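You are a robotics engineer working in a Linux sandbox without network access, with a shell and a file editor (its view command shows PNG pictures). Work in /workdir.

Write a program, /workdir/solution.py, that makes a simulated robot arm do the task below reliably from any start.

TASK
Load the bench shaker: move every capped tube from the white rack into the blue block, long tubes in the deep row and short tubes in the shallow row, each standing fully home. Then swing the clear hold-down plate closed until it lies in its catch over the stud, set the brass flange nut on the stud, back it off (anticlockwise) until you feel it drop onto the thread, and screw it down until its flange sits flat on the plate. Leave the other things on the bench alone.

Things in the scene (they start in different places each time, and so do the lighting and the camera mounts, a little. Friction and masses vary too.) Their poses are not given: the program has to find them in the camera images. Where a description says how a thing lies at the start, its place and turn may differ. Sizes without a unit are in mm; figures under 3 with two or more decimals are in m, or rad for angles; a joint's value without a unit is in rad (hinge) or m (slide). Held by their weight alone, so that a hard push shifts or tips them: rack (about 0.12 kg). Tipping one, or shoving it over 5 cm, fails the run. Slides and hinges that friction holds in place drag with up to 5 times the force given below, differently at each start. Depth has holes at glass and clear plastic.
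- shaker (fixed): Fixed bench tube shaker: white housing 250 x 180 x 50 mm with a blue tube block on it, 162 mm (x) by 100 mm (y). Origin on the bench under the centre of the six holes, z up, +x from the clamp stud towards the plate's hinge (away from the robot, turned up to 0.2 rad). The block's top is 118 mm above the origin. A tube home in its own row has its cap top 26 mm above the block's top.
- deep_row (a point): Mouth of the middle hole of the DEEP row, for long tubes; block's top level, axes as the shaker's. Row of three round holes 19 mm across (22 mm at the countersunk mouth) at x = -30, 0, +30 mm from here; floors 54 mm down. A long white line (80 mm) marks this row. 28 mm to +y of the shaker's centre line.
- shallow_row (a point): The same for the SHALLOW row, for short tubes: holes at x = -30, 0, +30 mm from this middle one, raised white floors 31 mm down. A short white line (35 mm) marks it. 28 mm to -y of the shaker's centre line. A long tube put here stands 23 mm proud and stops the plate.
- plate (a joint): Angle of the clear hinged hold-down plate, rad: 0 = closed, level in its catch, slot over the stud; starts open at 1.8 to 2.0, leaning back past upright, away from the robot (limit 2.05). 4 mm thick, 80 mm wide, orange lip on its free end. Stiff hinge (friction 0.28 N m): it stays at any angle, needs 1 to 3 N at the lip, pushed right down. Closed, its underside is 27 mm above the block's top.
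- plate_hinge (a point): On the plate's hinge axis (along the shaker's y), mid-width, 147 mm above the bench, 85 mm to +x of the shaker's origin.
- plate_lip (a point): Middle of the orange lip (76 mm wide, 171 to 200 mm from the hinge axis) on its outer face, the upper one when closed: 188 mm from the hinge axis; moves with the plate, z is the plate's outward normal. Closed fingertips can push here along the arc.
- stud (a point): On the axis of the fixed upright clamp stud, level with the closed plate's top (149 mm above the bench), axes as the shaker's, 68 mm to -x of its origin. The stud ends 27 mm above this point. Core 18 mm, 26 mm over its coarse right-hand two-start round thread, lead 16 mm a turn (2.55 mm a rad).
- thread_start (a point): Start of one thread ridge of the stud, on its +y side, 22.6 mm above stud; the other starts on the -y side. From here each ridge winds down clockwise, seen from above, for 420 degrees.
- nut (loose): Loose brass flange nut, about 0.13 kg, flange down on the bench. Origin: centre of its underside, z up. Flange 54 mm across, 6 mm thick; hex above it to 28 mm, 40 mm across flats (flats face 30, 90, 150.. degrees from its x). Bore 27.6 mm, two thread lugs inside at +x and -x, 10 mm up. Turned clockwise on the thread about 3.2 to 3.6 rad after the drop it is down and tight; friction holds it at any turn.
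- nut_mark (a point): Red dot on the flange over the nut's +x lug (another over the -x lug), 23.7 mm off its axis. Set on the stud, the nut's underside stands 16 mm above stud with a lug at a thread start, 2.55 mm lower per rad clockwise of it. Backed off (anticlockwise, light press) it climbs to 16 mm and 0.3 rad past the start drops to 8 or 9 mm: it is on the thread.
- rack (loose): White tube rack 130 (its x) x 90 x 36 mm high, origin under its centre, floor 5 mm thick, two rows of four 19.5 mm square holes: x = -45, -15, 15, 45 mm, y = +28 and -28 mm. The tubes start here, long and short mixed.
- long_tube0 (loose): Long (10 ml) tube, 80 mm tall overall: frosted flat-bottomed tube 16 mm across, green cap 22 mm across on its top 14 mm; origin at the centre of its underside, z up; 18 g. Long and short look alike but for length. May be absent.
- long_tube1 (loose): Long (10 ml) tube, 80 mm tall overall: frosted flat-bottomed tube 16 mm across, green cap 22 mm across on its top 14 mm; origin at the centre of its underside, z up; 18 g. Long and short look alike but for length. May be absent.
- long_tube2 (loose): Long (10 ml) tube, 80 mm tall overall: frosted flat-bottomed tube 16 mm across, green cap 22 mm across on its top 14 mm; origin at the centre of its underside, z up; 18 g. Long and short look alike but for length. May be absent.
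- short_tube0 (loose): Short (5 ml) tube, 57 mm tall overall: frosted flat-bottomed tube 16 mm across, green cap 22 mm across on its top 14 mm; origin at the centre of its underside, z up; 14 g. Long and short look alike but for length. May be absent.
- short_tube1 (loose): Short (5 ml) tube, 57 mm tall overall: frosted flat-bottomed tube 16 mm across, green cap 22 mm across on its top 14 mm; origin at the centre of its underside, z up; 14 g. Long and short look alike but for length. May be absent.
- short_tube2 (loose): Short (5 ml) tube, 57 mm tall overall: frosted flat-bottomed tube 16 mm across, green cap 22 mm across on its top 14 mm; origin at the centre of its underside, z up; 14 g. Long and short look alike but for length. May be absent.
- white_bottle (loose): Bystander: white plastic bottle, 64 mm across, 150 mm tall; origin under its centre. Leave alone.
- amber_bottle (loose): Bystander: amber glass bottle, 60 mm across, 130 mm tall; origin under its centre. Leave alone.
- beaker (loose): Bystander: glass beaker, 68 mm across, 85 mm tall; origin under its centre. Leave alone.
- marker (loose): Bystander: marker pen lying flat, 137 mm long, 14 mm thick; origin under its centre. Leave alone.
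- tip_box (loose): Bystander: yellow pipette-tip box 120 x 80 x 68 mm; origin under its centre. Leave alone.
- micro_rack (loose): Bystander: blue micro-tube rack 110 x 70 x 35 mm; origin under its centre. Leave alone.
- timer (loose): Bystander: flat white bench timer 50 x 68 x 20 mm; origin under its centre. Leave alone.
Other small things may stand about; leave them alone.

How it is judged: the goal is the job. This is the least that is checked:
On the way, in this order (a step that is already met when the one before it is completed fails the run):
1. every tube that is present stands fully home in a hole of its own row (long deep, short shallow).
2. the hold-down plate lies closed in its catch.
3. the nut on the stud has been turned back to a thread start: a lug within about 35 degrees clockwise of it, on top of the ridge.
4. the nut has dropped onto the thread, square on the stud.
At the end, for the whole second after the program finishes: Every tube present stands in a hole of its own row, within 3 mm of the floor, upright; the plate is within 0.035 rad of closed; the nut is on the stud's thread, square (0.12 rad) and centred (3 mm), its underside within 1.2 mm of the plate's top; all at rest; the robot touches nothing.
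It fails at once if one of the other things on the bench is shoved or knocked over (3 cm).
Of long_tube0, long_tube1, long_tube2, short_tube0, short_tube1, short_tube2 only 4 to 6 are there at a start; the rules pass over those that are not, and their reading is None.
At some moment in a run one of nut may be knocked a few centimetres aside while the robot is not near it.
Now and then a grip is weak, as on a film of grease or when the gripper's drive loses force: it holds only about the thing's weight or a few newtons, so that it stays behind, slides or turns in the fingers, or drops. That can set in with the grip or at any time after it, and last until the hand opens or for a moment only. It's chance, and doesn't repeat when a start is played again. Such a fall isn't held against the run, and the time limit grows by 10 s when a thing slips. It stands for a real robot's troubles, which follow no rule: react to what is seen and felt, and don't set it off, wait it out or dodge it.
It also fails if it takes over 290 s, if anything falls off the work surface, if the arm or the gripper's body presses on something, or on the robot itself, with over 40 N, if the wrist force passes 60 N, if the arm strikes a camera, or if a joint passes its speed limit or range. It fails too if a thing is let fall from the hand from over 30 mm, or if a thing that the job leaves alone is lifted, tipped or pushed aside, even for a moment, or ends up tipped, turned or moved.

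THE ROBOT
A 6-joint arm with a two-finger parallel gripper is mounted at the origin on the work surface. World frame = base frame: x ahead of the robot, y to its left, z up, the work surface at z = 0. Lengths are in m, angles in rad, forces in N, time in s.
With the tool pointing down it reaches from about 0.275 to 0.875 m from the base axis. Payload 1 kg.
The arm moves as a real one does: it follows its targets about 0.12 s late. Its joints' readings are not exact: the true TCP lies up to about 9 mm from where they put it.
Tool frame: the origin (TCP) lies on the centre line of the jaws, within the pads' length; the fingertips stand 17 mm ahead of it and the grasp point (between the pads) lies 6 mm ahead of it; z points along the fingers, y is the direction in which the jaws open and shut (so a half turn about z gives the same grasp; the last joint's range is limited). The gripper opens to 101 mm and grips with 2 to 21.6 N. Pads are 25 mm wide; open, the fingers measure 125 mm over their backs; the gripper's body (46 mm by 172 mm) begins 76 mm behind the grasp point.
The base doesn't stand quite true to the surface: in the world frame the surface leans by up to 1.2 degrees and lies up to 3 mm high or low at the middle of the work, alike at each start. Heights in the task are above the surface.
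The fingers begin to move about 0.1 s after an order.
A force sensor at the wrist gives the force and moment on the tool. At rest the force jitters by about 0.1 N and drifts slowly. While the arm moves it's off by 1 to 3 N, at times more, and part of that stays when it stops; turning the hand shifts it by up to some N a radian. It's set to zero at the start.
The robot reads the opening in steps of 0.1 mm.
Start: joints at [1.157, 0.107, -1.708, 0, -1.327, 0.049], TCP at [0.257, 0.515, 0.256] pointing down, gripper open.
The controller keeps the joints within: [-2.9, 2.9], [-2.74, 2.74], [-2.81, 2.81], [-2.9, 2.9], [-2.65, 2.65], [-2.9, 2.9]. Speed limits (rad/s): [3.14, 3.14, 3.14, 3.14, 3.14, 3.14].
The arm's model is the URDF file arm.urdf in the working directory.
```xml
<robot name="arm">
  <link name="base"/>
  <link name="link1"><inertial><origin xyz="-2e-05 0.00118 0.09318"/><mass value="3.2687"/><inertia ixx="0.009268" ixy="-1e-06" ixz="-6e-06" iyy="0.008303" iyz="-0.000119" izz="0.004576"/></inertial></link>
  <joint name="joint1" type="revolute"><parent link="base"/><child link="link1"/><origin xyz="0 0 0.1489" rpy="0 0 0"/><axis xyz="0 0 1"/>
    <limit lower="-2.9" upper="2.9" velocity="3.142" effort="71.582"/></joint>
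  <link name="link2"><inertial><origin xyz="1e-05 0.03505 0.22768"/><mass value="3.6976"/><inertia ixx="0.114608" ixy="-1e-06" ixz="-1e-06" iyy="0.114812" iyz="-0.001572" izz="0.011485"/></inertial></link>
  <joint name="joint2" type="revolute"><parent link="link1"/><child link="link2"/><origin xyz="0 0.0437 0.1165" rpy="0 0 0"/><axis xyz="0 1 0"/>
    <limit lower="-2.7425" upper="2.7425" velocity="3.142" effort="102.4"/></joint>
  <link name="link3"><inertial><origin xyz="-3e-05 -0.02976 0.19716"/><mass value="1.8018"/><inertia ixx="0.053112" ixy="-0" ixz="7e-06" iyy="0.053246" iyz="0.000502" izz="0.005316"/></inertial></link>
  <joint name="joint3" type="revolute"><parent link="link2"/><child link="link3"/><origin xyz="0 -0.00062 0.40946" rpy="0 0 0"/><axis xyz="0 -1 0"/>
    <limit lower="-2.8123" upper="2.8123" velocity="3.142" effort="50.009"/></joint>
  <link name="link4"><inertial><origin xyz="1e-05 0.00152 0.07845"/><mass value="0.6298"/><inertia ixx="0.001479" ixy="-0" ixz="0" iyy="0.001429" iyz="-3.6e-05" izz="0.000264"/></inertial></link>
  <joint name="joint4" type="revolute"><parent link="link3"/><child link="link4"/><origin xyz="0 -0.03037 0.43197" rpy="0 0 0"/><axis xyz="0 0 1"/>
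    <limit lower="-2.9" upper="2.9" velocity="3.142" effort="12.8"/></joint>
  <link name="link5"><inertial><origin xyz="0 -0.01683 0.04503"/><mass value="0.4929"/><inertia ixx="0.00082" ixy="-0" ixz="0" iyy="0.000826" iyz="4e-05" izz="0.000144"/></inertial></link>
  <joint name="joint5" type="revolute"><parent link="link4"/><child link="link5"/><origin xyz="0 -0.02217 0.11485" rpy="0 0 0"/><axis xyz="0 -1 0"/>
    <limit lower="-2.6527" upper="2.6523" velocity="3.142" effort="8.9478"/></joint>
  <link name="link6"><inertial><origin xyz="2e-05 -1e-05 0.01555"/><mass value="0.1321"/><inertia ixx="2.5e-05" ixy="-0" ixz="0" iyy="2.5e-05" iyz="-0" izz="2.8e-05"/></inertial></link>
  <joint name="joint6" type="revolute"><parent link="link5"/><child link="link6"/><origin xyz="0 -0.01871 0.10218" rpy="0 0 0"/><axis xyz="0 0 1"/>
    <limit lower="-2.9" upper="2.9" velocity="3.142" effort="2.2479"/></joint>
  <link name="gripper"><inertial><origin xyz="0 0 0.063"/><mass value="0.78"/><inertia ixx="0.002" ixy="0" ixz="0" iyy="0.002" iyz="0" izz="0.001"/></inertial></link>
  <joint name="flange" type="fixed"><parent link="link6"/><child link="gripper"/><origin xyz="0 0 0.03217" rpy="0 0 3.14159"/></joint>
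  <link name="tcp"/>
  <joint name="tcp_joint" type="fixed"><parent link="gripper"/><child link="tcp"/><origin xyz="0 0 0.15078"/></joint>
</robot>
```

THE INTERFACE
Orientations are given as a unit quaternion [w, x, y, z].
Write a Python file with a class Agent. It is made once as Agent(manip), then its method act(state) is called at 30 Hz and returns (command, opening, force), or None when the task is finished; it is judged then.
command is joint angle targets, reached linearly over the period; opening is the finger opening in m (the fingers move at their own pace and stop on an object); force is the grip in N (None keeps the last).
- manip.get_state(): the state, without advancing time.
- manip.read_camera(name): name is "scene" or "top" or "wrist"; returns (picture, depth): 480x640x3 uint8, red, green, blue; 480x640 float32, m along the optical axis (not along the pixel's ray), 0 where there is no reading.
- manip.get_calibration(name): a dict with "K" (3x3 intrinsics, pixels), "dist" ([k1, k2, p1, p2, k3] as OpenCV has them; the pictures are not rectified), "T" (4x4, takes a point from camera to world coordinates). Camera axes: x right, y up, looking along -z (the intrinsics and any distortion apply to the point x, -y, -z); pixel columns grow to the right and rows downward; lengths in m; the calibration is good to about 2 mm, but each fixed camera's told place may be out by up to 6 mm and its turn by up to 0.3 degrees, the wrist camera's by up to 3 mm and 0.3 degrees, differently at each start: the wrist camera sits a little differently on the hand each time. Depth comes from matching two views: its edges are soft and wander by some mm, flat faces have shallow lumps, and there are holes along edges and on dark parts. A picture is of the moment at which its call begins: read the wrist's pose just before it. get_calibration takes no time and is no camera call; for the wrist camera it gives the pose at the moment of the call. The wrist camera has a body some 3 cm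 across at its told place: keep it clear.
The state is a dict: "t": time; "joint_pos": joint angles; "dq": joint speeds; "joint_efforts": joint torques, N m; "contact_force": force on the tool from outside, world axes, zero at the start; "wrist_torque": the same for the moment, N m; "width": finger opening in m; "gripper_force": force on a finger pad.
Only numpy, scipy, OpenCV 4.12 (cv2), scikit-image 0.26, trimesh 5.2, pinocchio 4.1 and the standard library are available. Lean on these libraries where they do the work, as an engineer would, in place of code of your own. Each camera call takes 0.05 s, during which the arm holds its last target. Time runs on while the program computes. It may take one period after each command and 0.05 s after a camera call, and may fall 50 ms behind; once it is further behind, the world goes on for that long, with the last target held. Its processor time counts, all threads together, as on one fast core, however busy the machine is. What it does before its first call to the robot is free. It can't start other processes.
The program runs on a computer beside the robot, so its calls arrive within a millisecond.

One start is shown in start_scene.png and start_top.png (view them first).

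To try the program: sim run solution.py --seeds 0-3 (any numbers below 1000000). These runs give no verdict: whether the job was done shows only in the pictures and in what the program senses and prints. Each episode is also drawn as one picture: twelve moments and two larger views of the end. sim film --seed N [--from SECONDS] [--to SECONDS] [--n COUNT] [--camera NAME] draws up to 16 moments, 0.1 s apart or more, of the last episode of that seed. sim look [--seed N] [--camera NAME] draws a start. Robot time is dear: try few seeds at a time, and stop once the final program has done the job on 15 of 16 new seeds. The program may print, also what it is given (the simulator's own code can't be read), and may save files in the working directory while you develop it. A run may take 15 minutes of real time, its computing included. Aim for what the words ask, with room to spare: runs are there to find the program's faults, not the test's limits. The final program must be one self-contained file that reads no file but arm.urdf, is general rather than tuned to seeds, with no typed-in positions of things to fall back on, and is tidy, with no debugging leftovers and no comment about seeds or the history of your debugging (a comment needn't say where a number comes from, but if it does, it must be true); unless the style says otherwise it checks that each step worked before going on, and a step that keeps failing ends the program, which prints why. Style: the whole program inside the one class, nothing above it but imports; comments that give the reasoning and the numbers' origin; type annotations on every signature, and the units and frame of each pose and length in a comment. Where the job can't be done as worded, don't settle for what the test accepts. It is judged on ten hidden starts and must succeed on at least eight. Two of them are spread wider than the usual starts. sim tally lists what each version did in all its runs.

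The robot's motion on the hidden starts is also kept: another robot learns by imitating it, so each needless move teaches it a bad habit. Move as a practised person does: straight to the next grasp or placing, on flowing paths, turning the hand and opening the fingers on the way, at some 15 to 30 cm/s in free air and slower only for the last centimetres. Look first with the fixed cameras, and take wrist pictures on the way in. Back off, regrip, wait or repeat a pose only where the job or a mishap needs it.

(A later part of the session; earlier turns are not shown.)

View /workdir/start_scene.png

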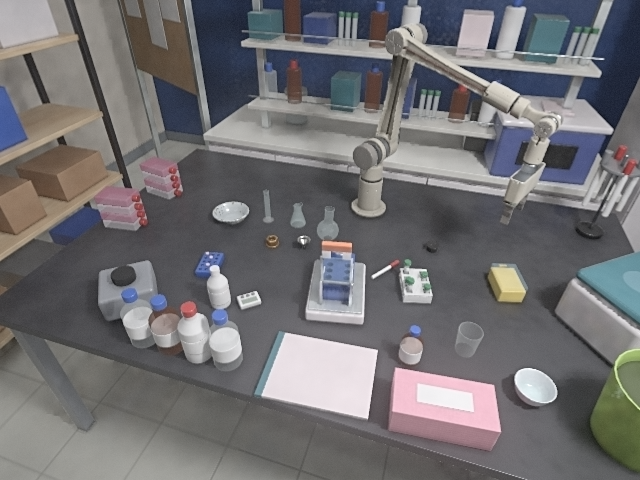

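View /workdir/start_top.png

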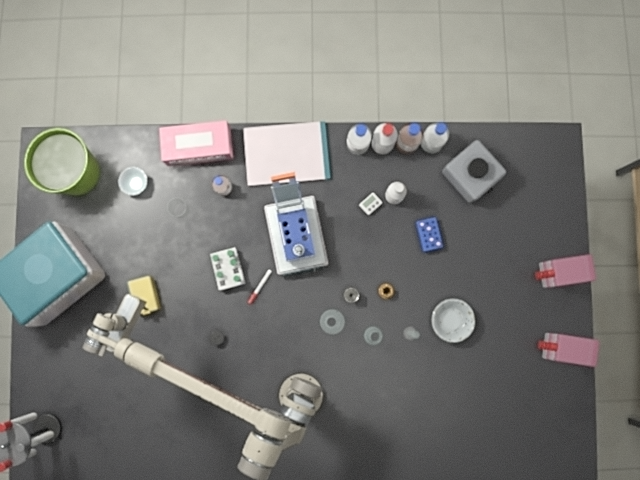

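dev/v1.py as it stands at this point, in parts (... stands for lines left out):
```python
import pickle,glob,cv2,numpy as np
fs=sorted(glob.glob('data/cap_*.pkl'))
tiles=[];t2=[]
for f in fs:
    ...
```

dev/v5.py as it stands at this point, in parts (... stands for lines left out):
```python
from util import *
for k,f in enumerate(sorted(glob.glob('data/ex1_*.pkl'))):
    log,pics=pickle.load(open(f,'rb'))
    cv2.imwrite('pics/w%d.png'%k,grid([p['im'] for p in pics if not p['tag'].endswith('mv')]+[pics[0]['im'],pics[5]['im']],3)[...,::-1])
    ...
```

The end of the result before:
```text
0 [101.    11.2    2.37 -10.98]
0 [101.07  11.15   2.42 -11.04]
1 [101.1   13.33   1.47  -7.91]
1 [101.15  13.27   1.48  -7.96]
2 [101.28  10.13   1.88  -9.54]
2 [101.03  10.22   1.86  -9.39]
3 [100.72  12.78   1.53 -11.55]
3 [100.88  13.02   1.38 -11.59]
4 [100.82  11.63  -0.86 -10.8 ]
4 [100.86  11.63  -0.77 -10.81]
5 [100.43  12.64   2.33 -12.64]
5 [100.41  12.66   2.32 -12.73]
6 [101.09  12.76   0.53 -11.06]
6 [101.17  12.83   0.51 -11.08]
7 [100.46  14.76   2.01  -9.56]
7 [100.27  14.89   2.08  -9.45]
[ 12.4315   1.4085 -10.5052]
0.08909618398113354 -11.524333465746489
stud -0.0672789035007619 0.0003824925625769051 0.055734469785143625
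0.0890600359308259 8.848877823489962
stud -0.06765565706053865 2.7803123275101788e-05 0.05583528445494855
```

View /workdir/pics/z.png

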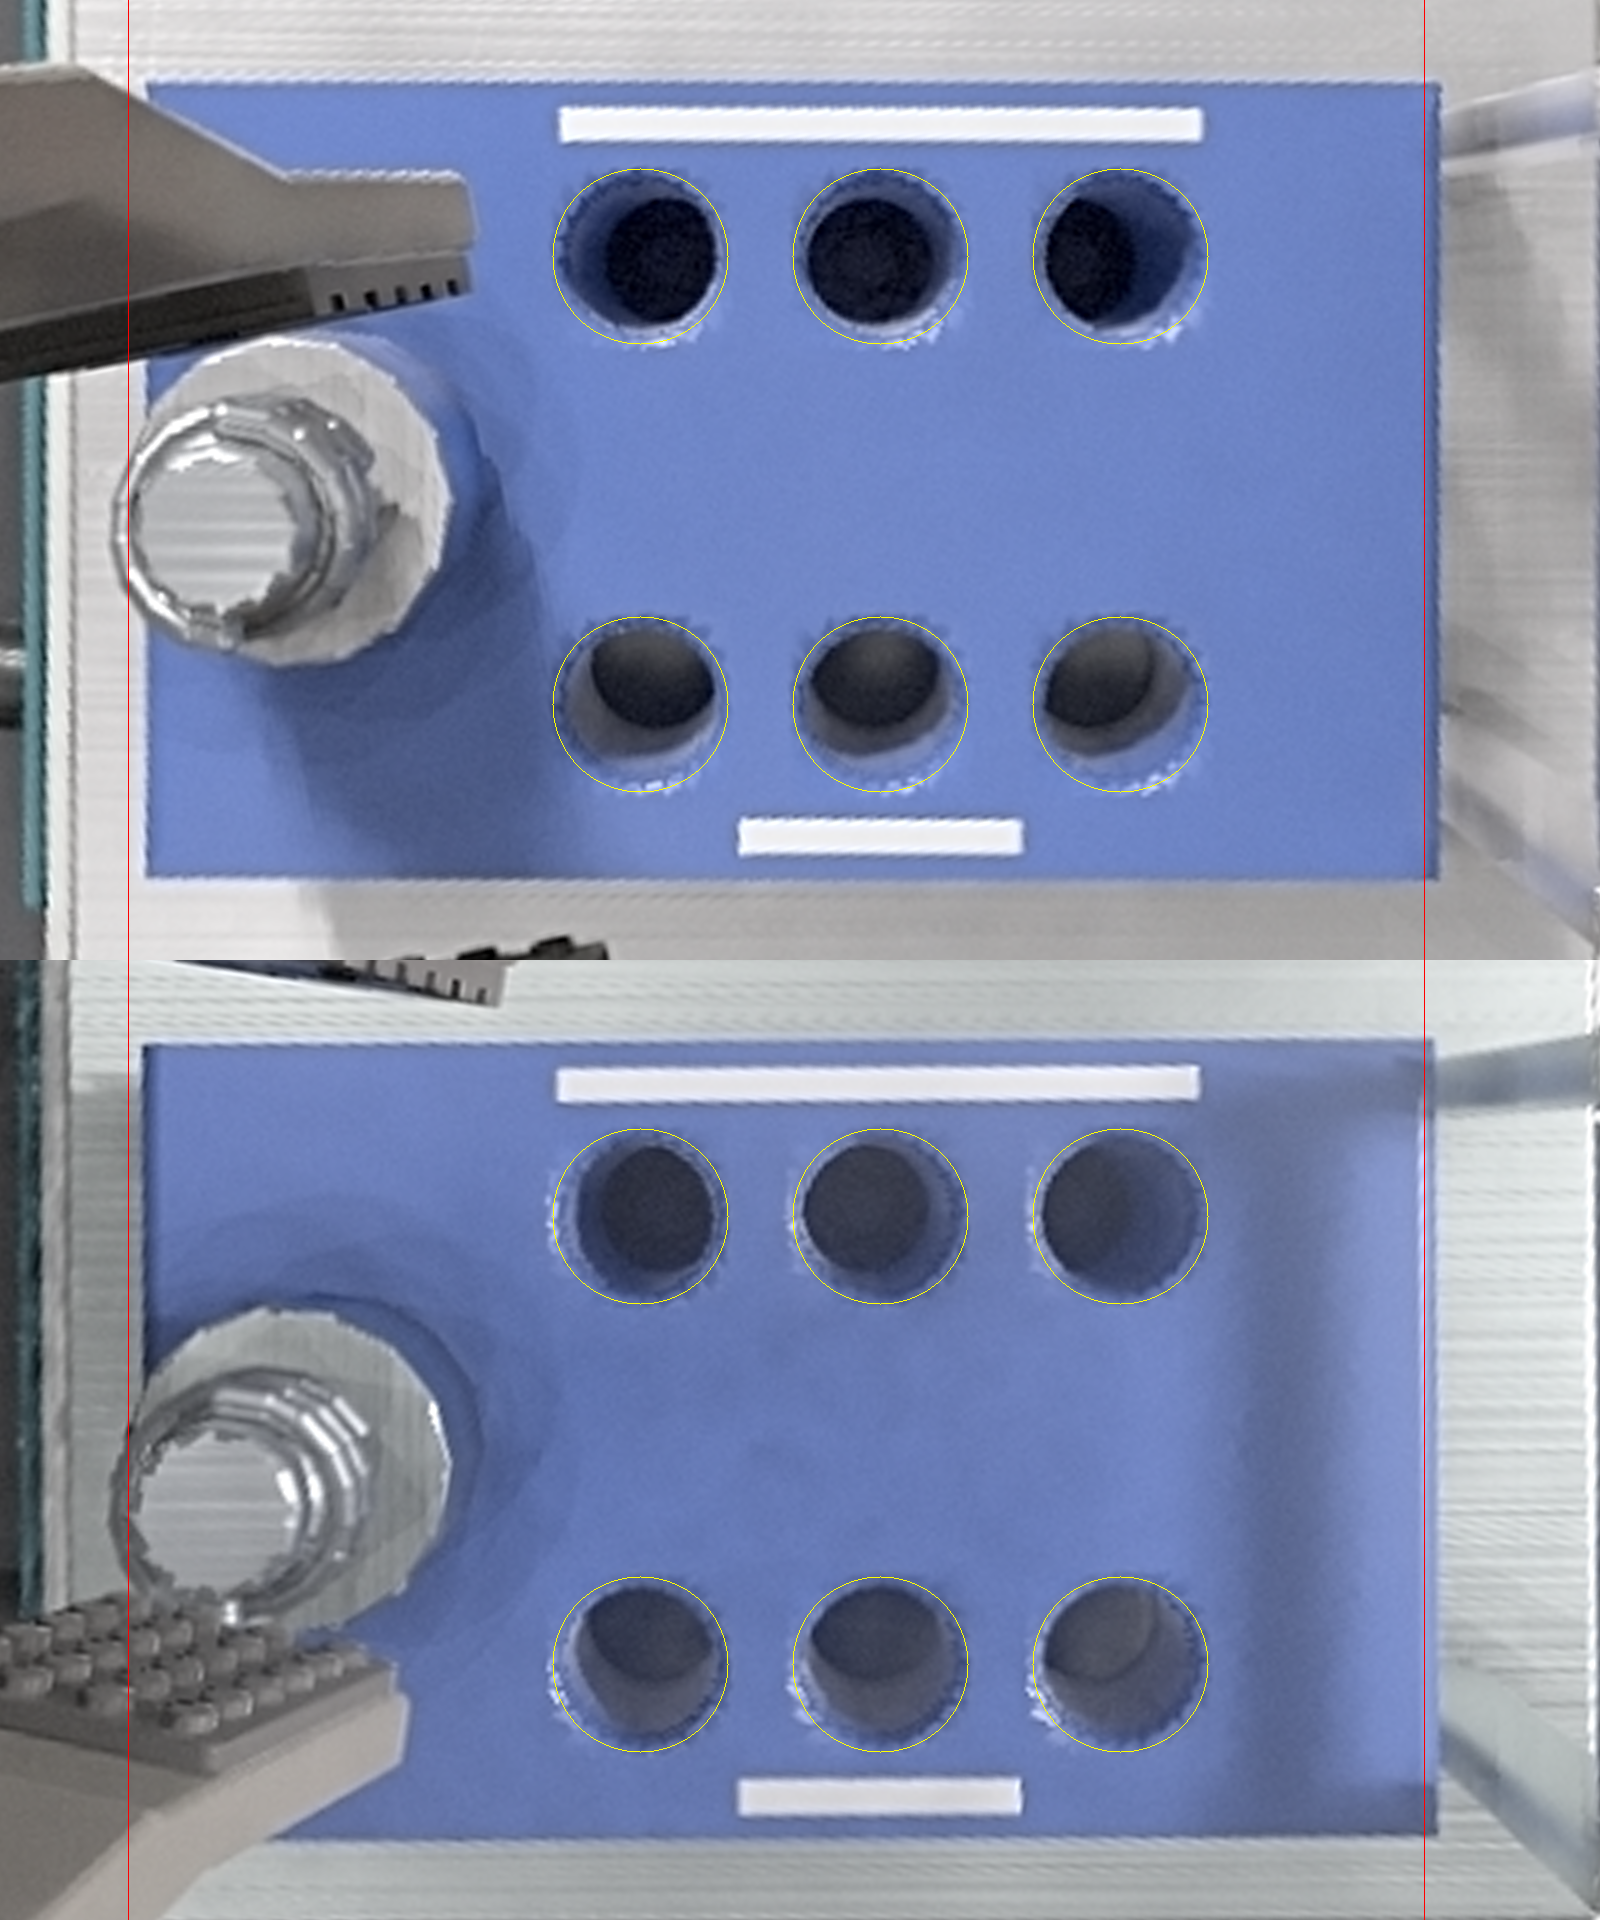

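```bash
cd /workdir; cat > solution.py <<'E'
from collections import deque
from types import SimpleNamespace
from typing import Any, Callable, Generator, Optional, Sequence

import cv2
import numpy as np
import pinocchio as pin
from scipy.optimize import least_squares


class Agent:
    """Loads the shaker's tubes, closes its plate and screws the nut down."""

    Steps = Generator[None, None, Any]
    View = SimpleNamespace

    class Mishap(Exception):
        """A step went wrong; the message says how."""

    YAW, TILT, LEAN = 3, 4, slice(5, 7)

    BLOCK_TOP = 0.118
    HOLE_X = (0.0, 0.030, -0.030)
    ROW_Y = 0.028
    HINGE = np.array([0.085, 0.0, 0.147])
    STUD = np.array([-0.068, 0.0, 0.149])
    CAP_HOME = 0.144
    LONG, SHORT = 0.080, 0.057
    RACK_FLOOR = 0.005
    NUT_HEIGHT = 0.028
    LEAD = 0.00255
    TIP = 0.017

    GREEN = ((50, 35, 35), (88, 255, 255))
    BLUE = ((104, 70, 40), (124, 255, 255))
    BRASS = ((13, 60, 50), (27, 255, 255))
    ORANGE = ((3, 70, 70), (16, 255, 255))

    FAST, NEAR, SLOW = 0.28, 0.12, 0.04
    TURN = 1.6
    TUBE_TILT = 0.17
    TUBE_OPENING = 0.038
    NUT_OPENING = 0.064
    TRIES = 4

    def __init__(self, manip: Any) -> None:
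        cv2.setNumThreads(1)
        self.model = pin.buildModelFromUrdf("arm.urdf")
        self.data = self.model.createData()
        self.tcp_id = self.model.getFrameId("tcp")
        self.pixels = np.mgrid[:480, :640][::-1].transpose(1, 2, 0).astype(np.float32)
        self.rays: dict[str, np.ndarray] = {}
        self.manip = manip
        self.state = manip.get_state()
        self.joints = np.array(self.state["joint_pos"])
        tool = self.tool()
        self.lead = np.r_[tool[:3, 3], np.arctan2(tool[1, 0], tool[0, 0]), 0.0, 0.0, 0.0]
        self.window = np.hanning(26)[1:-1] / np.hanning(26).sum()
        self.trail = deque([self.lead] * 24, maxlen=24)
        self.trim = np.zeros(3)
        self.dt = 1 / 30
        self.opening, self.grip = self.state["width"], 15.0
        self.held_width = 0.0
        self.force_limit = 15.0
        self.readings: list[tuple[np.ndarray, np.ndarray, float]] = []
        self.bias_tool, self.bias_world, self.bias_twist = np.zeros(3), np.zeros(3), 0.0
        self.camera_shift = np.zeros(3)
        self.steps = self.job()

    def act(self, state: dict) -> Optional[tuple[np.ndarray, float, float]]:
        self.dt = float(np.clip(state["t"] - self.state["t"], 1 / 30, 0.1))
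        self.state = state
        before = self.lead
        try:
            next(self.steps)
        except StopIteration:
            return None
        except self.Mishap as why:
            print(f"Stopped at {state['t']:.1f} s: {why}")
            return None
        self.trail.extend(np.linspace(before, self.lead, round(self.dt * 60) + 1)[1:])
        pose = self.window @ np.array(self.trail)
        pose[:3] += self.trim
        self.joints = self.solve(pose, self.joints)
        return self.joints, self.opening, self.grip

    # ---------------------------------------------------------------- geometry

    def axes(self, pose: np.ndarray) -> np.ndarray:
        return pin.exp3(np.r_[pose[self.LEAN], 0.0]) @ pin.rpy.rpyToMatrix(0.0, 0.0, pose[self.YAW])

    def hand_axes(self, pose: np.ndarray) -> np.ndarray:
        return self.axes(pose) @ pin.rpy.rpyToMatrix(np.pi, -pose[self.TILT], 0.0)

    def at(self, frame: np.ndarray, offset: Sequence[float], turn: float = 0.0, tilt: float = 0.0) -> np.ndarray:
        return np.r_[frame[:3] + self.axes(frame) @ offset, frame[self.YAW] + turn, tilt, frame[self.LEAN]]

    def local(self, frame: np.ndarray, points: np.ndarray) -> np.ndarray:
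        return (points - frame[:3]) @ self.axes(frame)

    def holding(self, pose: np.ndarray, point: np.ndarray) -> np.ndarray:
        return np.r_[pose[:3] - self.hand_axes(pose) @ point, pose[3:]]

    def raised(self, pose: np.ndarray, height: float) -> np.ndarray:
        return self.at(pose, (0.0, 0.0, height), tilt=pose[self.TILT])

    @staticmethod
    def wrap(angle: float, period: float) -> float:
        return (angle + period / 2) % period - period / 2

    def tool(self, joints: Optional[np.ndarray] = None) -> np.ndarray:
        pin.framesForwardKinematics(self.model, self.data, self.state["joint_pos"] if joints is None else joints)
        return self.data.oMf[self.tcp_id].homogeneous.copy()

    def solve(self, pose: np.ndarray, joints: np.ndarray) -> np.ndarray:
        goal = self.hand_axes(pose)
        for _ in range(3):
            tool = self.tool(joints)
            error = np.r_[pose[:3] - tool[:3, 3], pin.log3(goal @ tool[:3, :3].T)]
            jac = pin.computeFrameJacobian(self.model, self.data, joints, self.tcp_id, pin.LOCAL_WORLD_ALIGNED)
            joints = joints + jac.T @ np.linalg.solve(jac @ jac.T + 1e-4 * np.eye(6), error)
        return np.clip(joints, self.model.lowerPositionLimit + 0.02, self.model.upperPositionLimit - 0.02)

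    # ---------------------------------------------------------------- motion and touch

    def tick(self) -> Steps:
        yield
        self.readings.append((self.tool()[:3, :3], self.state["contact_force"], self.state["wrist_torque"][2]))
        if self.state["width"] < self.held_width:
            self.held_width = 0.0
            self.halt()
            raise self.Mishap("the thing slipped out of the fingers")
        if np.linalg.norm(self.force()) > self.force_limit:
            self.halt()
            self.force_limit = 45.0
            raise self.Mishap("the hand met something in its way")

    def move(self, goal: np.ndarray, speed: float, turn: float = TURN, short: float = 0.0,
             until: Optional[Callable[[], bool]] = None) -> Steps:
        while True:
            if until is not None and until():
                return True
            gap = goal - self.lead
            left = max(np.linalg.norm(gap[:3]) / speed, np.abs(gap[3:]).max() / turn)
            if left <= short + 1e-6:
                return False
            self.lead = self.lead + gap * min(1.0, self.dt / left)
            yield from self.tick()

    def settle(self, within: float, until: Optional[Callable[[], bool]] = None) -> Steps:
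        for _ in range(24):
            if until is not None and until():
                return True
            if np.linalg.norm(self.tool()[:3, 3] - self.lead[:3] - self.trim) < within:
                break
            yield from self.tick()
        return False

    def wait(self, done: Callable[[], bool], limit: float) -> Steps:
        end = self.state["t"] + limit
        while not done() and self.state["t"] < end:
            yield from self.tick()
        return done()

    def halt(self) -> None:
        tool = self.tool()
        self.lead = self.window @ np.array(self.trail)
        lag = self.axes(self.lead).T @ tool[:3, 1]
        self.lead[self.YAW] += np.arctan2(lag[0], -lag[1])
        self.lead[:3], self.trim = tool[:3, 3], np.zeros(3)
        self.trail.extend([self.lead] * len(self.trail))

    def force(self) -> np.ndarray:
        return np.mean([force - axes @ self.bias_tool for axes, force, _ in self.readings[-2:]], 0) - self.bias_world

    def twist(self) -> float:
        return np.mean([twist for _, _, twist in self.readings[-2:]]) - self.bias_twist

    def tare(self) -> None:
        self.bias_world = np.mean([force - axes @ self.bias_tool for axes, force, _ in self.readings[-6:]], 0)
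        self.bias_twist = np.mean([twist for _, _, twist in self.readings[-6:]])

    def learn_force_bias(self) -> None:
        axes = np.array([reading[0] for reading in self.readings[::3]])
        force = np.array([reading[1] for reading in self.readings[::3]])
        free = np.linalg.norm(force - np.median(force, 0), axis=1) < 6.0
        axes, force = axes[free] - axes[free].mean(0), force[free] - force[free].mean(0)
        self.bias_tool = np.linalg.lstsq(axes.reshape(-1, 3), force.ravel(), rcond=0.05)[0]
        self.tare()

    def clasp(self, width: float, grip: float) -> Steps:
        self.opening, self.grip = 0.0, grip
        yield from self.wait(lambda: self.state["width"] < width + 0.002 and self.state["gripper_force"] > 0.6 * grip, 0.9)
        if abs(self.state["width"] - width) > 0.004:
            raise self.Mishap(f"the fingers shut to {self.state['width'] * 1e3:.0f} mm, not {width * 1e3:.0f} mm")
        self.held_width = width - 0.003

    def release(self, opening: float) -> Steps:
        width = self.state["width"]
        self.held_width, self.opening = 0.0, opening
        yield from self.wait(lambda: self.state["width"] > min(width + 0.002, opening - 0.001), 0.8)

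    # ---------------------------------------------------------------- vision

    def look(self, camera: str = "wrist") -> View:
        tool = self.tool(self.manip.get_state()["joint_pos"])
        calibration = self.manip.get_calibration(camera)
        picture, depth = self.manip.read_camera(camera)
        if camera not in self.rays:
            flat = cv2.undistortPoints(self.pixels.reshape(-1, 1, 2), calibration["K"], calibration["dist"])
            self.rays[camera] = np.dstack([flat.reshape(480, 640, 2) * [1, -1], -np.ones((480, 640))]).astype(np.float32)
        eye = calibration["T"][:3, 3] + (tool[:3, :3] @ self.camera_shift if camera == "wrist" else 0.0)
        rays = cv2.transform(self.rays[camera], calibration["T"][:3, :3])
        depth = cv2.medianBlur(depth, 5)
        points = rays * depth[..., None] + eye.astype(np.float32)
        return SimpleNamespace(hsv=cv2.cvtColor(picture, cv2.COLOR_RGB2HSV), points=points, valid=depth > 0,
                               depth=depth, rays=rays, eye=eye, tool=tool)

    def cloud(self, view: View, frame: np.ndarray) -> np.ndarray:
        back = self.axes(frame).T
        return cv2.transform(view.points, np.c_[back, -back @ frame[:3]])

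    def project(self, view: View, mask: np.ndarray, frame: np.ndarray, height: float) -> np.ndarray:
        eye, rays = self.local(frame, view.eye), view.rays[mask] @ self.axes(frame)
        return eye[:2] + rays[:, :2] * (height - eye[2]) / rays[:, 2:]

    @staticmethod
    def coloured(view: View, colour: tuple) -> np.ndarray:
        return cv2.inRange(view.hsv, *colour) > 0

    @staticmethod
    def blobs(mask: np.ndarray, least: int) -> list[tuple[np.ndarray, np.ndarray]]:
        _, labels, stats, _ = cv2.connectedComponentsWithStats(mask.astype(np.uint8))
        found = []
        for label in np.argsort(-stats[:, 4]):
            left, top, wide, high, area = stats[label]
            if label and area >= least:
                rows, columns = np.nonzero(labels[top:top + high, left:left + wide] == label)
                found.append((rows + top, columns + left))
        return found

    @staticmethod
    def grown(mask: np.ndarray, size: int) -> np.ndarray:
        return cv2.dilate(mask.astype(np.uint8), np.ones((size, size), np.uint8)) > 0

    def levelled(self, frame: np.ndarray, points: np.ndarray, height: float, bands: Sequence[float]) -> np.ndarray:
        for band in bands:
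            seen = self.local(frame, points) - [0.0, 0.0, height]
            seen = seen[np.abs(seen[:, 2] - np.median(seen[np.abs(seen[:, 2]) < 0.03, 2])) < band]
            slope_x, slope_y, rise = np.linalg.lstsq(np.c_[seen[:, :2], np.ones(len(seen))], seen[:, 2], rcond=None)[0]
            frame = self.at(frame, (0.0, 0.0, rise))
            frame[self.LEAN] += (self.axes(frame) @ [slope_y, -slope_x, 0.0])[:2]
        return frame

    @staticmethod
    def fit_outline(points: np.ndarray, distance: Callable[[np.ndarray], np.ndarray], start: Sequence[float],
                    scales: Sequence[float]) -> tuple[np.ndarray, np.ndarray]:
        def moved(pose: np.ndarray, some: np.ndarray) -> np.ndarray:
            cos, sin = np.cos(pose[2]), np.sin(pose[2])
            return (some - pose[:2]) @ [[cos, -sin], [sin, cos]]

        few, pose = points[::len(points) // 600 + 1], np.array(start, float)
        for scale in scales:
            pose = least_squares(lambda p: 1e3 * distance(moved(p, few)), pose, loss="cauchy", f_scale=1e3 * scale,
                                 x_scale=[1e-3, 1e-3, 0.03], max_nfev=12, ftol=1e-4).x
        fitted = moved(pose, points)
        return pose, fitted[np.abs(distance(fitted)) < 0.001]

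    def calibrate_wrist_camera(self) -> None:
        view = self.look()
        x, y, z = ((view.points[view.valid & (view.depth < 0.2)] - view.tool[:3, 3]) @ view.tool[:3, :3]).T
        pads = (np.abs(x) < 0.006) & (np.abs(z - 0.002) < 0.006)
        left, right = np.median(y[pads & (y > 0)]), np.median(y[pads & (y < 0)])
        behind = np.abs(y - (left + right) / 2) - (left - right) / 2
        front = np.median(x[(np.abs(behind - 0.0045) < 0.0015) & (np.abs(z - 0.002) < 0.008) & (x > 0.005)])
        step = np.median(z[(np.abs(behind - 0.0013) < 0.0005) & (np.abs(x) < 0.006) & (np.abs(z + 0.010) < 0.007)])
        shift = np.array([0.0121 - front, -(left + right) / 2, -0.0105 - step])
        self.camera_shift = np.where(np.abs(shift) < 0.005, shift, 0.0)

    def in_reach(self, points: np.ndarray) -> np.ndarray:
        return (points[..., 0] > 0.15) & (np.hypot(points[..., 0], points[..., 1]) < 0.85)

    def survey(self) -> None:
        view = self.look("top")
        points = view.points[::4, ::4]
        self.bench = self.levelled(np.zeros(7), points[self.in_reach(points)], 0.0, (0.03, 0.015, 0.012))
        high = np.abs(self.cloud(view, self.bench)[..., 2] - self.BLOCK_TOP) < 0.035
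        blue = self.blobs(self.coloured(view, self.BLUE) & high & self.in_reach(view.points), 30)
        if not blue or len(blue[0][0]) < 200:
            raise self.Mishap("the top camera does not show the shaker's blue block")
        parts = [self.project(view, blob, self.bench, self.BLOCK_TOP) for blob in blue]
        block = np.vstack([part for part in parts if np.linalg.norm(part.mean(0) - parts[0].mean(0)) < 0.10])
        centre, _, degrees = cv2.minAreaRect(block.astype(np.float32))
        self.shaker = self.at(self.at(self.bench, (*centre, 0.0), self.wrap(np.radians(degrees), np.pi / 2)), (0.011, 0, 0))
        caps = self.caps_from_top(view)
        if not len(caps):
            raise self.Mishap("the top camera shows no green cap")
        self.rack = self.at(self.bench, (*caps.mean(0), 0.0), self.grid_yaw(caps))
        self.cap_count = len(caps)

    def caps_from_top(self, view: View) -> np.ndarray:
        green = self.coloured(view, self.GREEN) & view.valid & self.in_reach(view.points)
        green &= cv2.blur(view.hsv[..., 1], (3, 3)) > 35
        caps = np.array([self.project(view, blob, self.bench, 0.07).mean(0)
                         for blob in self.blobs(green, 8) if len(blob[0]) < 150]).reshape(-1, 2)
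        near = np.linalg.norm(caps[:, None] - caps, axis=2) < 0.12
        return caps[near[near.sum(1).argmax()]] if len(caps) else caps

    def grid_yaw(self, caps: np.ndarray) -> float:
        holes = np.array([x + 1j * y for x in (-0.045, -0.015, 0.015, 0.045) for y in (-0.028, 0.028)])
        yaws = np.arange(-1.57, 1.57, 0.01)
        turned = (caps[:, 0] + 1j * caps[:, 1]) * np.exp(-1j * yaws)[:, None]
        placed = (turned - turned[:, :1])[:, None] + holes[:, None]
        misses = placed - holes[np.abs(placed[..., None] - holes).argmin(-1)]
        return yaws[(misses.std(-1).min(-1) + 0.001 * np.abs(yaws)).argmin()]

    def find_caps(self, view: View, frame: np.ndarray) -> list[np.ndarray]:
        caps = []
        for blob in self.blobs(self.coloured(view, self.GREEN) & view.valid & (view.hsv[..., 1] > 50), 150):
            points = self.local(frame, view.points[blob])
            while len(points) > 150:
                top = np.percentile(points[:, 2], 100 - 5000 / len(points))
                face = points[np.abs(points[:, 2] - top + 0.001) < 0.002]
                points = points[points[:, 2] < top - 0.016]
                if len(face) < 100:
                    continue
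                centre, radius = cv2.minEnclosingCircle(face[:, :2].astype(np.float32))
                hull = cv2.contourArea(cv2.convexHull(face[:, :2].astype(np.float32)))
                if 0.009 < radius < 0.0135 and hull > 0.55 * np.pi * 0.011 ** 2:
                    whole = hull > 0.8 * np.pi * radius ** 2
                    caps.append(np.r_[face[:, :2].mean(0) if whole else centre, np.median(face[:, 2])])
        return caps

    def refine_shaker(self, view: View) -> bool:
        cloud = self.cloud(view, self.shaker)
        near = view.valid & (np.abs(cloud[..., 0] + 0.011) < 0.10) & (np.abs(cloud[..., 1]) < 0.07)
        blue = self.coloured(view, self.BLUE)
        inner = ~self.grown(~(blue & near & (np.abs(cloud[..., 2] - self.BLOCK_TOP) < 0.02)), 7)
        if inner.sum() < 3000:
            return False
        frame = self.levelled(self.shaker, view.points[inner][::7], self.BLOCK_TOP, (0.004, 0.0015))
        flush = near & (np.abs(self.cloud(view, frame)[..., 2] - self.BLOCK_TOP) < 0.003)
        white = flush & (view.hsv[..., 1] < 0.5 * np.median(view.hsv[..., 1][inner]))
        white = self.grown(~self.grown(~white, 5), 5)
        edge = self.project(view, white & self.grown(blue & flush, 5) & self.grown(~white, 3), frame, self.BLOCK_TOP)
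        edge = edge[(np.abs(edge[:, 0]) < 0.06) & (np.abs(edge[:, 1]) > 0.025)]
        if len(edge) < 150:
            return False

        def distance(points: np.ndarray) -> np.ndarray:
            along = np.abs(points[:, 0]) - np.where(points[:, 1] > 0, 0.040, 0.0175)
            return np.maximum(along + 0.0002, np.abs(np.abs(points[:, 1]) - 0.0445) - 0.0018)

        start = (0.0, np.median(edge[:, 1] - 0.0445 * np.sign(edge[:, 1])), 0.0)
        (x, y, yaw), good = self.fit_outline(edge, distance, start, (0.006, 0.0006))
        spans = [np.ptp(line[:, 0]) if len(line) else 0.0 for line in (good[good[:, 1] > 0], good[good[:, 1] < 0])]
        if len(good) < 0.7 * len(edge) or not (spans[0] > 0.0785 or (spans[1] > 0.0335 and spans[0] > 0.03)):
            return False
        self.shaker = self.at(frame, (x, y, 0.0), yaw)
        return True

    def held_cap(self, view: View) -> tuple[np.ndarray, float]:
        points = (view.points[self.coloured(view, self.GREEN) & view.valid] - view.tool[:3, 3]) @ view.tool[:3, :3]
        points = points[(np.abs(points[:, 1]) < 0.013) & (np.abs(points[:, 0]) < 0.028) & (np.abs(points[:, 2]) < 0.025)]
        if len(points) < 800:
            raise self.Mishap("no cap shows between the fingers")
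        pitch = self.tilt
        for band in (0.003, 0.0015, 0.001):
            along, down = points[:, [0, 2]] @ [np.cos(pitch), np.sin(pitch)], points[:, [0, 2]] @ [-np.sin(pitch), np.cos(pitch)]
            top = np.percentile(down, 25)
            face = np.abs(down - top) < band
            middle = face & (np.hypot(along - along[face].mean(), points[:, 1]) < 0.008)
            pitch += np.polyfit(along[middle], down[middle], 1)[0]
        centre, _ = cv2.minEnclosingCircle(np.c_[along, points[:, 1]][face].astype(np.float32))
        top = np.median(down[middle])
        cos, sin = np.cos(pitch), np.sin(pitch)
        return np.array([centre[0] * cos - top * sin, centre[1], centre[0] * sin + top * cos]), pitch

    def plate_angle(self, view: View) -> Optional[float]:
        lip = self.local(self.shaker, view.points[self.coloured(view, self.ORANGE) & view.valid]) - self.HINGE
        lip = lip[(np.abs(np.hypot(lip[:, 0], lip[:, 2]) - 0.188) < 0.018) & (np.abs(lip[:, 1]) < 0.042) & (lip[:, 2] > -0.01)]
        return float(np.median(np.arctan2(lip[:, 2], -lip[:, 0]))) if len(lip) > 100 else None

    def nut_from_top(self, view: View) -> np.ndarray:
        low = view.valid & self.in_reach(view.points) & (self.cloud(view, self.bench)[..., 2] < 0.06)
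        brass = self.coloured(view, self.BRASS) & low & (view.hsv[..., 0] < 23)
        best, best_count = None, 25
        for blob in self.blobs(self.grown(brass, 3), 40):
            count = brass[blob].sum()
            centre, radius = cv2.minEnclosingCircle(self.project(view, blob, self.bench, 0.015).astype(np.float32))
            if 0.02 < radius < 0.04 and count > best_count:
                best, best_count = centre, count
        if best is None:
            raise self.Mishap("the top camera does not show the brass nut")
        return self.at(self.bench, (*best, 0.0))

    def find_nut(self, view: View, frame: np.ndarray, reach: float) -> Optional[np.ndarray]:
        cloud = self.cloud(view, frame)
        near = view.valid & (np.hypot(cloud[..., 0], cloud[..., 1]) < reach) & (np.abs(cloud[..., 2] - 0.02) < 0.03)
        brass = self.coloured(view, self.BRASS) & near
        if brass.sum() < 500:
            return None
        top = np.percentile(cloud[brass][:, 2], 85)
        face = brass & (np.abs(cloud[..., 2] - top) < 0.002)
        top = np.median(cloud[face][:, 2])
        ring = self.project(view, face, frame, top).astype(np.float32)
        centre, radius = cv2.minEnclosingCircle(ring)
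        if not 0.020 < radius < 0.027:
            return None
        spokes = (ring - centre) @ [1, 1j]
        yaw = np.angle((spokes ** 6).sum()) / 6
        hull = cv2.convexHull(ring)[:, 0]
        rim = np.vstack([np.linspace(a, b, int(np.linalg.norm(b - a) / 0.001) + 1, endpoint=False)
                         for a, b in zip(hull, np.roll(hull, 1, 0))])
        normals = np.array([np.cos(np.radians([30, 90, 150])), np.sin(np.radians([30, 90, 150]))])
        (x, y, yaw), _ = self.fit_outline(rim, lambda p: np.abs(p @ normals).max(1) - 0.0195, (*centre, yaw), (0.001,))
        red = ((view.hsv[..., 0] < 7) | (view.hsv[..., 0] > 172)) & (view.hsv[..., 1] > 70)
        dots = (self.project(view, red, frame, top - 0.022) - [x, y]) @ [1, 1j]
        dots = dots[np.abs(np.abs(dots) - 0.0237) < 0.004]
        if len(dots) < 4:
            return None
        mark = np.angle((dots ** 2).sum()) / 2
        return self.at(frame, (x, y, top - self.NUT_HEIGHT), mark + self.wrap(yaw - mark, np.pi / 3))

    # ---------------------------------------------------------------- the job

    def job(self) -> Steps:
        self.calibrate_wrist_camera()
        yield from self.tick()
        self.survey()
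        yield from self.tick()
        yield from self.load_tubes()
        yield from self.close_plate()
        yield from self.fit_nut()

    def cap_grasp(self, cap: np.ndarray) -> np.ndarray:
        return self.holding(self.at(self.rack, cap, tilt=self.TUBE_TILT), np.array([0.0012, 0.0, 0.001]))

    def load_tubes(self) -> Steps:
        self.opening = self.TUBE_OPENING
        over = self.at(self.rack, (-0.015, 0.0, 0.19), tilt=self.TUBE_TILT)
        yield from self.move(over, self.FAST)
        yield from self.settle(0.05)
        view = self.look()
        self.rack = self.levelled(self.rack, view.points[view.valid][::40], 0.0, (0.01, 0.003, 0.002))
        caps = [cap for cap in self.find_caps(view, self.rack) if np.hypot(*cap[:2]) < 0.11]
        turn = self.grid_yaw(np.array(caps))
        world = [self.at(self.rack, cap)[:3] for cap in caps]
        self.rack[self.YAW] += turn
        caps = [self.local(self.rack, cap) for cap in world]
        filled = {self.LONG: 0, self.SHORT: 0}
        first = True
        while caps:
            cap = caps.pop(int(np.argmin([np.linalg.norm(self.cap_grasp(c)[:3] - self.lead[:3]) for c in caps])))
            length = self.LONG if cap[2] > 0.0735 else self.SHORT
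            hole = np.array([self.HOLE_X[filled[length]], self.ROW_Y * (1 if length == self.LONG else -1), self.CAP_HOME])
            yield from self.pick_tube(cap, first)
            yield from self.place_tube(hole, length)
            filled[length] += 1
            first = False

    def pick_tube(self, cap: np.ndarray, first: bool) -> Steps:
        if not first:
            here = self.local(self.shaker, self.lead[:3])
            yield from self.move(self.at(self.shaker, (here[0], 0.09, 0.19), tilt=self.TUBE_TILT), self.FAST)
            yield from self.move(self.cap_grasp(np.r_[cap[:2], 0.165]), self.FAST)
        yield from self.move(self.cap_grasp(np.r_[cap[:2], 0.125]), self.FAST * 0.7)
        seen = [c for c in self.find_caps(self.look(), self.rack) if np.linalg.norm(c - cap) < 0.008]
        cap = seen[0] if seen else cap
        yield from self.move(self.cap_grasp(cap), self.NEAR)
        yield from self.settle(0.004)
        yield from self.clasp(0.022, 15.0)
        self.tilt = self.TUBE_TILT
        self.cap = (self.at(self.rack, cap)[:3] - self.lead[:3]) @ self.hand_axes(self.lead)
        yield from self.move(self.raised(self.lead, 0.02), self.NEAR)
        yield from self.move(self.raised(self.lead, 0.10), self.FAST)

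    def place_tube(self, hole: np.ndarray, length: float) -> Steps:
        def carrying(y: float, bottom: float) -> np.ndarray:
            return self.holding(self.at(self.shaker, (hole[0], y, bottom + length), tilt=self.tilt), self.cap)

        yield from self.move(carrying(0.09, 0.165), self.FAST)
        yield from self.move(carrying(hole[1], 0.162), self.FAST * 0.8)
        view = self.look()
        self.refine_shaker(view)
        self.cap, pitch = self.held_cap(view)
        if abs(pitch - self.tilt) > 0.04:
            self.tilt = pitch
        yield from self.move(carrying(hole[1], self.BLOCK_TOP + 0.012), self.NEAR * 0.8)
        self.refine_shaker(self.look())
        self.tare()
        self.force_limit = 7.0
        yield from self.move(carrying(hole[1], self.BLOCK_TOP - 0.004), 0.06)
        yield from self.move(carrying(hole[1], self.CAP_HOME - length + 0.0005), self.NEAR)
        yield from self.settle(0.002)
        self.force_limit = 15.0
        yield from self.release(self.TUBE_OPENING)
        yield from self.move(self.raised(self.lead, 0.045), self.FAST * 0.8)

    def lip_push(self, angle: float, gap: float = 0.0) -> np.ndarray:
        out, normal = np.array([-np.cos(angle), 0.0, np.sin(angle)]), np.array([np.sin(angle), 0.0, np.cos(angle)])
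        tip = self.HINGE + 0.188 * out + (0.002 + gap + 0.0125 * np.sin(angle)) * normal
        return self.holding(self.at(self.shaker, tip, tilt=self.TUBE_TILT * min(angle, 1.0)), np.array([0.0, 0.0, self.TIP]))

    def close_plate(self) -> Steps:
        self.opening = 0.0
        yield from self.move(self.at(self.shaker, (0.015, 0.0, 0.29), tilt=self.TUBE_TILT), self.FAST)
        view = self.look()
        self.refine_shaker(view)
        print([c.round(4) for c in self.find_caps(view, self.shaker)])
        yield from self.move(self.at(self.shaker, (0.085, 0.0, 0.385), tilt=self.TUBE_TILT), self.FAST)
        yield from self.move(self.at(self.shaker, (0.145, 0.0, 0.385), tilt=self.TUBE_TILT), self.FAST)
        angle = self.plate_angle(self.look()) or 2.05
        behind = self.lip_push(angle, 0.028)
        yield from self.move(self.raised(behind, 0.375 - self.local(self.shaker, behind[:3])[2]), self.FAST * 0.8)
        yield from self.move(behind, self.FAST * 0.6)
        self.force_limit = 35.0
        yield from self.move(self.lip_push(angle), self.NEAR)
        for step in np.linspace(angle, 0.08, 16)[1:]:
            yield from self.move(self.lip_push(step), 0.2)
        yield from self.move(self.lip_push(0.0, -0.004), 0.015, until=lambda: self.force()[2] > 22)
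        yield from self.settle(0.0005, until=lambda: self.force()[2] > 22)
        self.halt()
        yield from self.move(self.raised(self.lead, 0.06), self.FAST)
        self.force_limit = 15.0
        print("plate", angle, self.plate_angle(self.look()))

    def fit_nut(self) -> Steps:
        self.opening = self.NUT_OPENING
        nut = self.nut_from_top(self.look("top"))
        over = self.at(nut, (0.0, 0.0, 0.21), self.lead[self.YAW])
        yield from self.move(over, self.FAST)
        view = self.look()
        nut = self.levelled(nut, view.points[view.valid][::40], 0.0, (0.01, 0.003, 0.002))
        nut = self.find_nut(view, nut, 0.09)
        nut[self.YAW] = 0.3 + self.wrap(nut[self.YAW] - 0.3, np.pi)
        yield from self.move(self.at(nut, (0.0, 0.0, 0.07)), self.FAST * 0.8)
        seen = self.find_nut(self.look(), nut, 0.04)
        if seen is not None:
            nut = np.r_[seen[:3], nut[self.YAW] + self.wrap(seen[self.YAW] - nut[self.YAW], np.pi), seen[4:]]
        yield from self.move(self.at(nut, (0.0, 0.0, 0.0265)), self.NEAR * 0.7)
        yield from self.settle(0.003)
        yield from self.clasp(0.040, 21.6)
        held = np.array([0.0, 0.0, 0.0265])
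        yield from self.move(self.raised(self.lead, 0.17), self.FAST)

        def on_stud(height: float, turn: float) -> np.ndarray:
            return self.holding(self.at(self.shaker, self.STUD + [0.0, 0.0, height], turn), held)

        start = np.pi / 2
        yield from self.move(on_stud(0.05, start - 0.95), self.FAST)
        view = self.look()
        hand = np.r_[view.tool[:3, 3], np.arctan2(view.tool[1, 0], view.tool[0, 0]), 0.0, 0, 0]
        hand[self.LEAN] = view.tool[1, 2], -view.tool[0, 2]
        seen = self.find_nut(view, self.at(hand, (0, 0, -0.0265)), 0.04)
        print("in hand", None if seen is None else (self.local(hand, seen[:3]), self.wrap(seen[3] - hand[3], np.pi)))
        yield from self.move(on_stud(0.028, start - 0.95), self.NEAR * 0.6)
        self.learn_force_bias()
        self.force_limit = 40.0
        yield from self.move(on_stud(0.0135, start - 0.95), 0.02, until=lambda: self.yield_to(None))
        yield from self.wait(lambda: self.yield_to(3.0), 1.5)
        yield from self.move(on_stud(0.0135 + 1.35 * self.LEAD, start + 0.4), 0.1, 0.7, until=lambda: self.yield_to(3.0))
        yield from self.wait(lambda: self.yield_to(3.0), 3.0)
        yield from self.move(on_stud(0.0135 - 2.65 * self.LEAD, start - 3.6), 0.1, 0.8,
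                             until=lambda: self.yield_to(1.0) or abs(self.twist()) > 0.45)
        self.halt()
        yield from self.release(self.NUT_OPENING)
        yield from self.move(self.raised(self.lead, 0.06), self.NEAR)
        yield from self.settle(0.002)
        seen = self.find_nut(self.look(), self.at(self.shaker, self.STUD), 0.04)
        print("nut", None if seen is None else self.local(self.shaker, seen[:3]) - self.STUD)

    def yield_to(self, press: Optional[float]) -> bool:
        force = self.force()
        push = force - np.clip(force, -1.0, 1.0)
        if press is not None:
            push[2] = force[2] - press
        self.trim = self.trim + np.clip(0.0008 * push, -0.01, 0.01) / 30
        return False
E
cat > dev/mk.py <<'E'
import sys
src=open('/workdir/solution.py').read()
src+='''

import pickle as _pk, time as _tm, traceback as _tb
np.set_printoptions(precision=4,suppress=True,linewidth=200)
_Base=Agent
class _M:
    def __init__(s,m): s.m=m; s.pics=[]
    def get_state(s): return s.m.get_state()
    def get_calibration(s,n): return s.m.get_calibration(n)
    def read_camera(s,n):
        st=s.m.get_state(); cal=s.m.get_calibration(n); im,dep=s.m.read_camera(n)
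        s.pics.append(dict(name=n,st=st,cal=cal,im=im,dep=dep,who=s.who(),shaker=getattr(s.a,'shaker',None),rack=getattr(s.a,'rack',None))); return im,dep
    def who(s):
        import sys; return sys._getframe(3).f_code.co_name
class Agent(_Base):
    def __init__(s,m):
        s.log=[]; mm=_M(m); mm.a=s; s.id=_tm.time_ns()//1000%10**9; super().__init__(mm); print('ID',s.id)
    def phase(s):
        g=s.steps; o=[]
        while g is not None and g.gi_frame is not None: o.append('%s:%d'%(g.gi_code.co_name,g.gi_frame.f_lineno)); g=g.gi_yieldfrom
        return '/'.join(x for x in o[1:] if not x.startswith('tick'))
    def act(s,st):
        try: r=super().act(st)
        except Exception: print(_tb.format_exc()); r=None
        s.log.append(dict(st=st,T=s.tool(),lead=s.lead.copy(),trim=s.trim.copy(),F=s.force() if s.readings else np.zeros(3),tw=s.twist() if s.readings else 0,ph=s.phase(),shaker=getattr(s,'shaker',None),cmd=s.joints))
        if r is None:
            print('END %.1f'%st['t'])
            _pk.dump(dict(log=s.log,pics=s.manip.pics,shift=s.camera_shift,bench=getattr(s,'bench',None)),open('/workdir/data/run_%d.pkl'%s.id,'wb'))
        return r
'''
for f in sys.argv[1:]: src+=open(f).read()
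open('/workdir/dev/run.py','w').write(src)
E
cat > dev/off.py <<'E'
import sys; sys.path.insert(0,'/workdir')
from util import *
import time
from solution import Agent
class Fake:
    def __init__(s,p): s.p=p
    def get_state(s): return s.p['st']
    def get_calibration(s,n): return s.p['cal']
    def read_camera(s,n): return s.p['im'],s.p['dep']
def see(a,p):
    a.manip=Fake(p); a.state=p['st']; return a.look(p.get('name','wrist'))
def load(i):
    d=pickle.load(open('/workdir/data/run_%s.pkl'%i,'rb')); a=Agent(Fake(d['pics'][0])); a.camera_shift=d['shift']; a.bench=d['bench']; return d,a
E
cat > dev/t1.py <<'E'
from off import *
A=[]
for f in sorted(glob.glob('data/cap_*.pkl')):
    d=pickle.load(open(f,'rb'))
    mk=lambda n:dict(name=n,st=d['state'],cal=d[n+'_cal'],im=d[n][0][0],dep=d[n][0][1])
    a=Agent(Fake(mk('wrist'))); t=time.time(); a.calibrate_wrist_camera(); t1=time.time(); a.manip=Fake(mk('top')); a.survey(); t2=time.time()
    print(a.camera_shift,a.shaker,a.rack[:4],a.cap_count,a.nut_from_top(see(a,mk('top')))[:2],round(t1-t,3),round(t2-t1,3)); A.append(a)
for a,f in zip((A[0],A[4]),sorted(glob.glob('data/ex1_*.pkl'))):
    log,pics=pickle.load(open(f,'rb')); s0=a.shaker.copy(); nut=None
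    for p in pics:
        t=time.time(); v=see(a,p)
        if 'rack' in p['tag']: r=np.array(a.find_caps(v,a.rack))
        if 'blk' in p['tag']: a.shaker=s0; r=a.refine_shaker(v),a.shaker
        if 'nut' in p['tag']:
            nut=a.at(a.bench,(*pics[-1]['T'][:2,3],0)); nut=a.levelled(nut,v.points[v.valid][::40],0,(.01,.003,.002)); r=a.find_nut(v,nut,.09)
        print(p['tag'],r,round(time.time()-t,3))
E
python3 dev/t1.py
```

```text
[ 0.0009 -0.0024  0.0005] [ 0.5752 -0.0117  0.0013 -0.198   0.     -0.0003 -0.0196] [ 0.5718  0.3232  0.0011 -0.05  ] 5 [ 0.5745 -0.2928] 0.152 0.127
[-0.0012 -0.0015 -0.0026] [ 0.5769  0.0088 -0.0013 -0.178   0.     -0.0022 -0.0151] [ 0.5202  0.3001 -0.0028  0.17  ] 5 [ 0.4727 -0.2176] 0.106 0.132
[ 0.002  -0.0019 -0.001 ] [ 0.5665 -0.0096  0.0018 -0.1657  0.     -0.0007 -0.0256] [ 0.582   0.1695  0.0021 -0.52  ] 5 [ 0.4483 -0.4007] 0.11 0.121
[-0.0007 -0.0015  0.001 ] [ 0.5488 -0.0257  0.0019  0.0259  0.     -0.0044 -0.0221] [ 0.4175  0.3869 -0.0028  0.02  ] 6 [ 0.3905 -0.3168] 0.102 0.119
[0.0005 0.0009 0.0003] [ 0.5619 -0.0231 -0.0031  0.1781  0.      0.0045 -0.0216] [ 0.4646  0.4303 -0.0031  0.02  ] 4 [ 0.496  -0.3308] 0.104 0.118
[-0.0005 -0.0023  0.0021] [ 0.5654 -0.0125  0.0068 -0.0438  0.     -0.0059 -0.0205] [0.5759 0.2069 0.0057 0.1   ] 6 [ 0.5098 -0.2518] 0.096 0.089
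[-0.0007 -0.0005  0.0006] [ 0.5557  0.0519 -0.0044 -0.1167  0.     -0.0022 -0.0249] [ 0.4817  0.262  -0.0067 -0.04  ] 5 [ 0.4317 -0.2963] 0.087 0.096
[-0.0027 -0.002  -0.0009] [ 0.4955 -0.0208 -0.0107  0.0783  0.      0.0003 -0.02  ] [ 0.5247  0.232  -0.01   -0.13  ] 4 [ 0.3963 -0.3874] 0.086 0.099
rack_mv [[-0.0059  0.0199  0.0878]
 [ 0.026  -0.0343  0.0643]
 [-0.0355  0.0191  0.0877]
 [-0.0333 -0.036   0.064 ]
 [ 0.0538  0.0228  0.065 ]] 0.061
rack_mv [[-0.005   0.0195  0.088 ]
 [-0.0344  0.0185  0.0877]
 [ 0.0272 -0.0342  0.0646]
 [-0.0324 -0.0366  0.0642]
 [ 0.0542  0.0221  0.0652]] 0.06
rack [[-0.0048  0.0192  0.0879]
 [ 0.0276 -0.0345  0.0646]
 [-0.0323 -0.0367  0.0642]
 [ 0.0549  0.0218  0.0653]] 0.03
rack_mv [[-0.0047  0.0192  0.0879]
 [-0.0322 -0.0372  0.0641]
 [ 0.0274 -0.0344  0.0645]
 [ 0.0548  0.0221  0.0653]] 0.022
rack [[-0.0043  0.0185  0.0878]
 [ 0.0275 -0.0345  0.0644]
 [ 0.0548  0.0218  0.0651]] 0.025
blk_mv (True, array([ 0.5752, -0.0152,  0.0039, -0.2019,  0.    ,  0.0047, -0.0276])) 0.054
blk (True, array([ 0.5753, -0.0163,  0.0045, -0.2017,  0.    ,  0.0026, -0.0275])) 0.042
blk (True, array([ 0.5752, -0.016 ,  0.0041, -0.2013,  0.    ,  0.0041, -0.0278])) 0.044
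blk (True, array([ 0.5755, -0.0168,  0.0045, -0.204 ,  0.    ,  0.002 , -0.028 ])) 0.042
blk (True, array([ 0.5772, -0.0176,  0.0046, -0.2025,  0.    , -0.0029, -0.0323])) 0.043
blk (True, array([ 0.5754, -0.0161,  0.0038, -0.2021,  0.    ,  0.0013, -0.0271])) 0.041
nut_mv [ 0.5752 -0.301   0.0038  0.5529  0.     -0.0022 -0.0257] 0.067
nut_mv [ 0.5759 -0.3014  0.0039  0.5417  0.     -0.0021 -0.0257] 0.066
nut [ 0.5754 -0.3012  0.0038  0.5671  0.     -0.0021 -0.0258] 0.063
nut [ 0.5745 -0.3018  0.0038  0.5388  0.     -0.0068 -0.0211] 0.068
nut [ 0.5761 -0.3023  0.0039  0.5605  0.     -0.0061 -0.0309] 0.065
rack_mv [[ 0.0488 -0.0547  0.0898]
 [-0.0101  0.0014  0.0899]
 [ 0.0494  0.0013  0.0671]
 [-0.0401  0.0021  0.0668]] 0.022
rack_mv [[ 0.0493 -0.055   0.0898]
 [-0.0098  0.0014  0.0899]
 [ 0.0497  0.0009  0.067 ]
 [-0.0395  0.0016  0.0667]] 0.024
rack [[ 0.0496 -0.0548  0.0898]
 [-0.0094  0.0014  0.0898]
 [ 0.0498  0.0009  0.067 ]
 [-0.0392  0.0018  0.0667]] 0.023
rack_mv [[ 0.0493 -0.0546  0.0898]
 [-0.0093  0.0012  0.0898]
 [ 0.0499  0.0007  0.0669]
 [-0.0392  0.0017  0.0667]] 0.024
rack [[-0.0096  0.0012  0.0896]
 [ 0.0494 -0.0551  0.0896]
 [ 0.0499  0.0008  0.0668]
 [-0.0394  0.0017  0.0665]] 0.024
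blk_mv (False, array([ 0.5619, -0.0231, -0.0031,  0.1781,  0.    ,  0.0045, -0.0216])) 0.038
blk (True, array([ 0.5731, -0.0421,  0.0046,  0.1592,  0.    , -0.0006, -0.0271])) 0.037
blk (True, array([ 0.5731, -0.0416,  0.0043,  0.1582,  0.    ,  0.0004, -0.0272])) 0.044
blk (False, array([ 0.5619, -0.0231, -0.0031,  0.1781,  0.    ,  0.0045, -0.0216])) 0.048
blk (True, array([ 0.574 , -0.0424,  0.0045,  0.1584,  0.    , -0.0033, -0.0292])) 0.039
blk (True, array([ 0.5733, -0.0421,  0.0039,  0.1594,  0.    ,  0.0007, -0.0274])) 0.034
nut_mv [ 0.5046 -0.3551  0.0028  1.2697  0.     -0.006  -0.0247] 0.056
nut_mv [ 0.5042 -0.3551  0.0027  1.2527  0.     -0.0061 -0.0245] 0.06
nut [ 0.5047 -0.3547  0.0026  1.2648  0.     -0.006  -0.0248] 0.075
nut [ 0.5041 -0.3549  0.0026  1.2866  0.     -0.008  -0.0235] 0.061
nut [ 0.5047 -0.3552  0.0026  1.2841  0.     -0.007  -0.0269] 0.063
```

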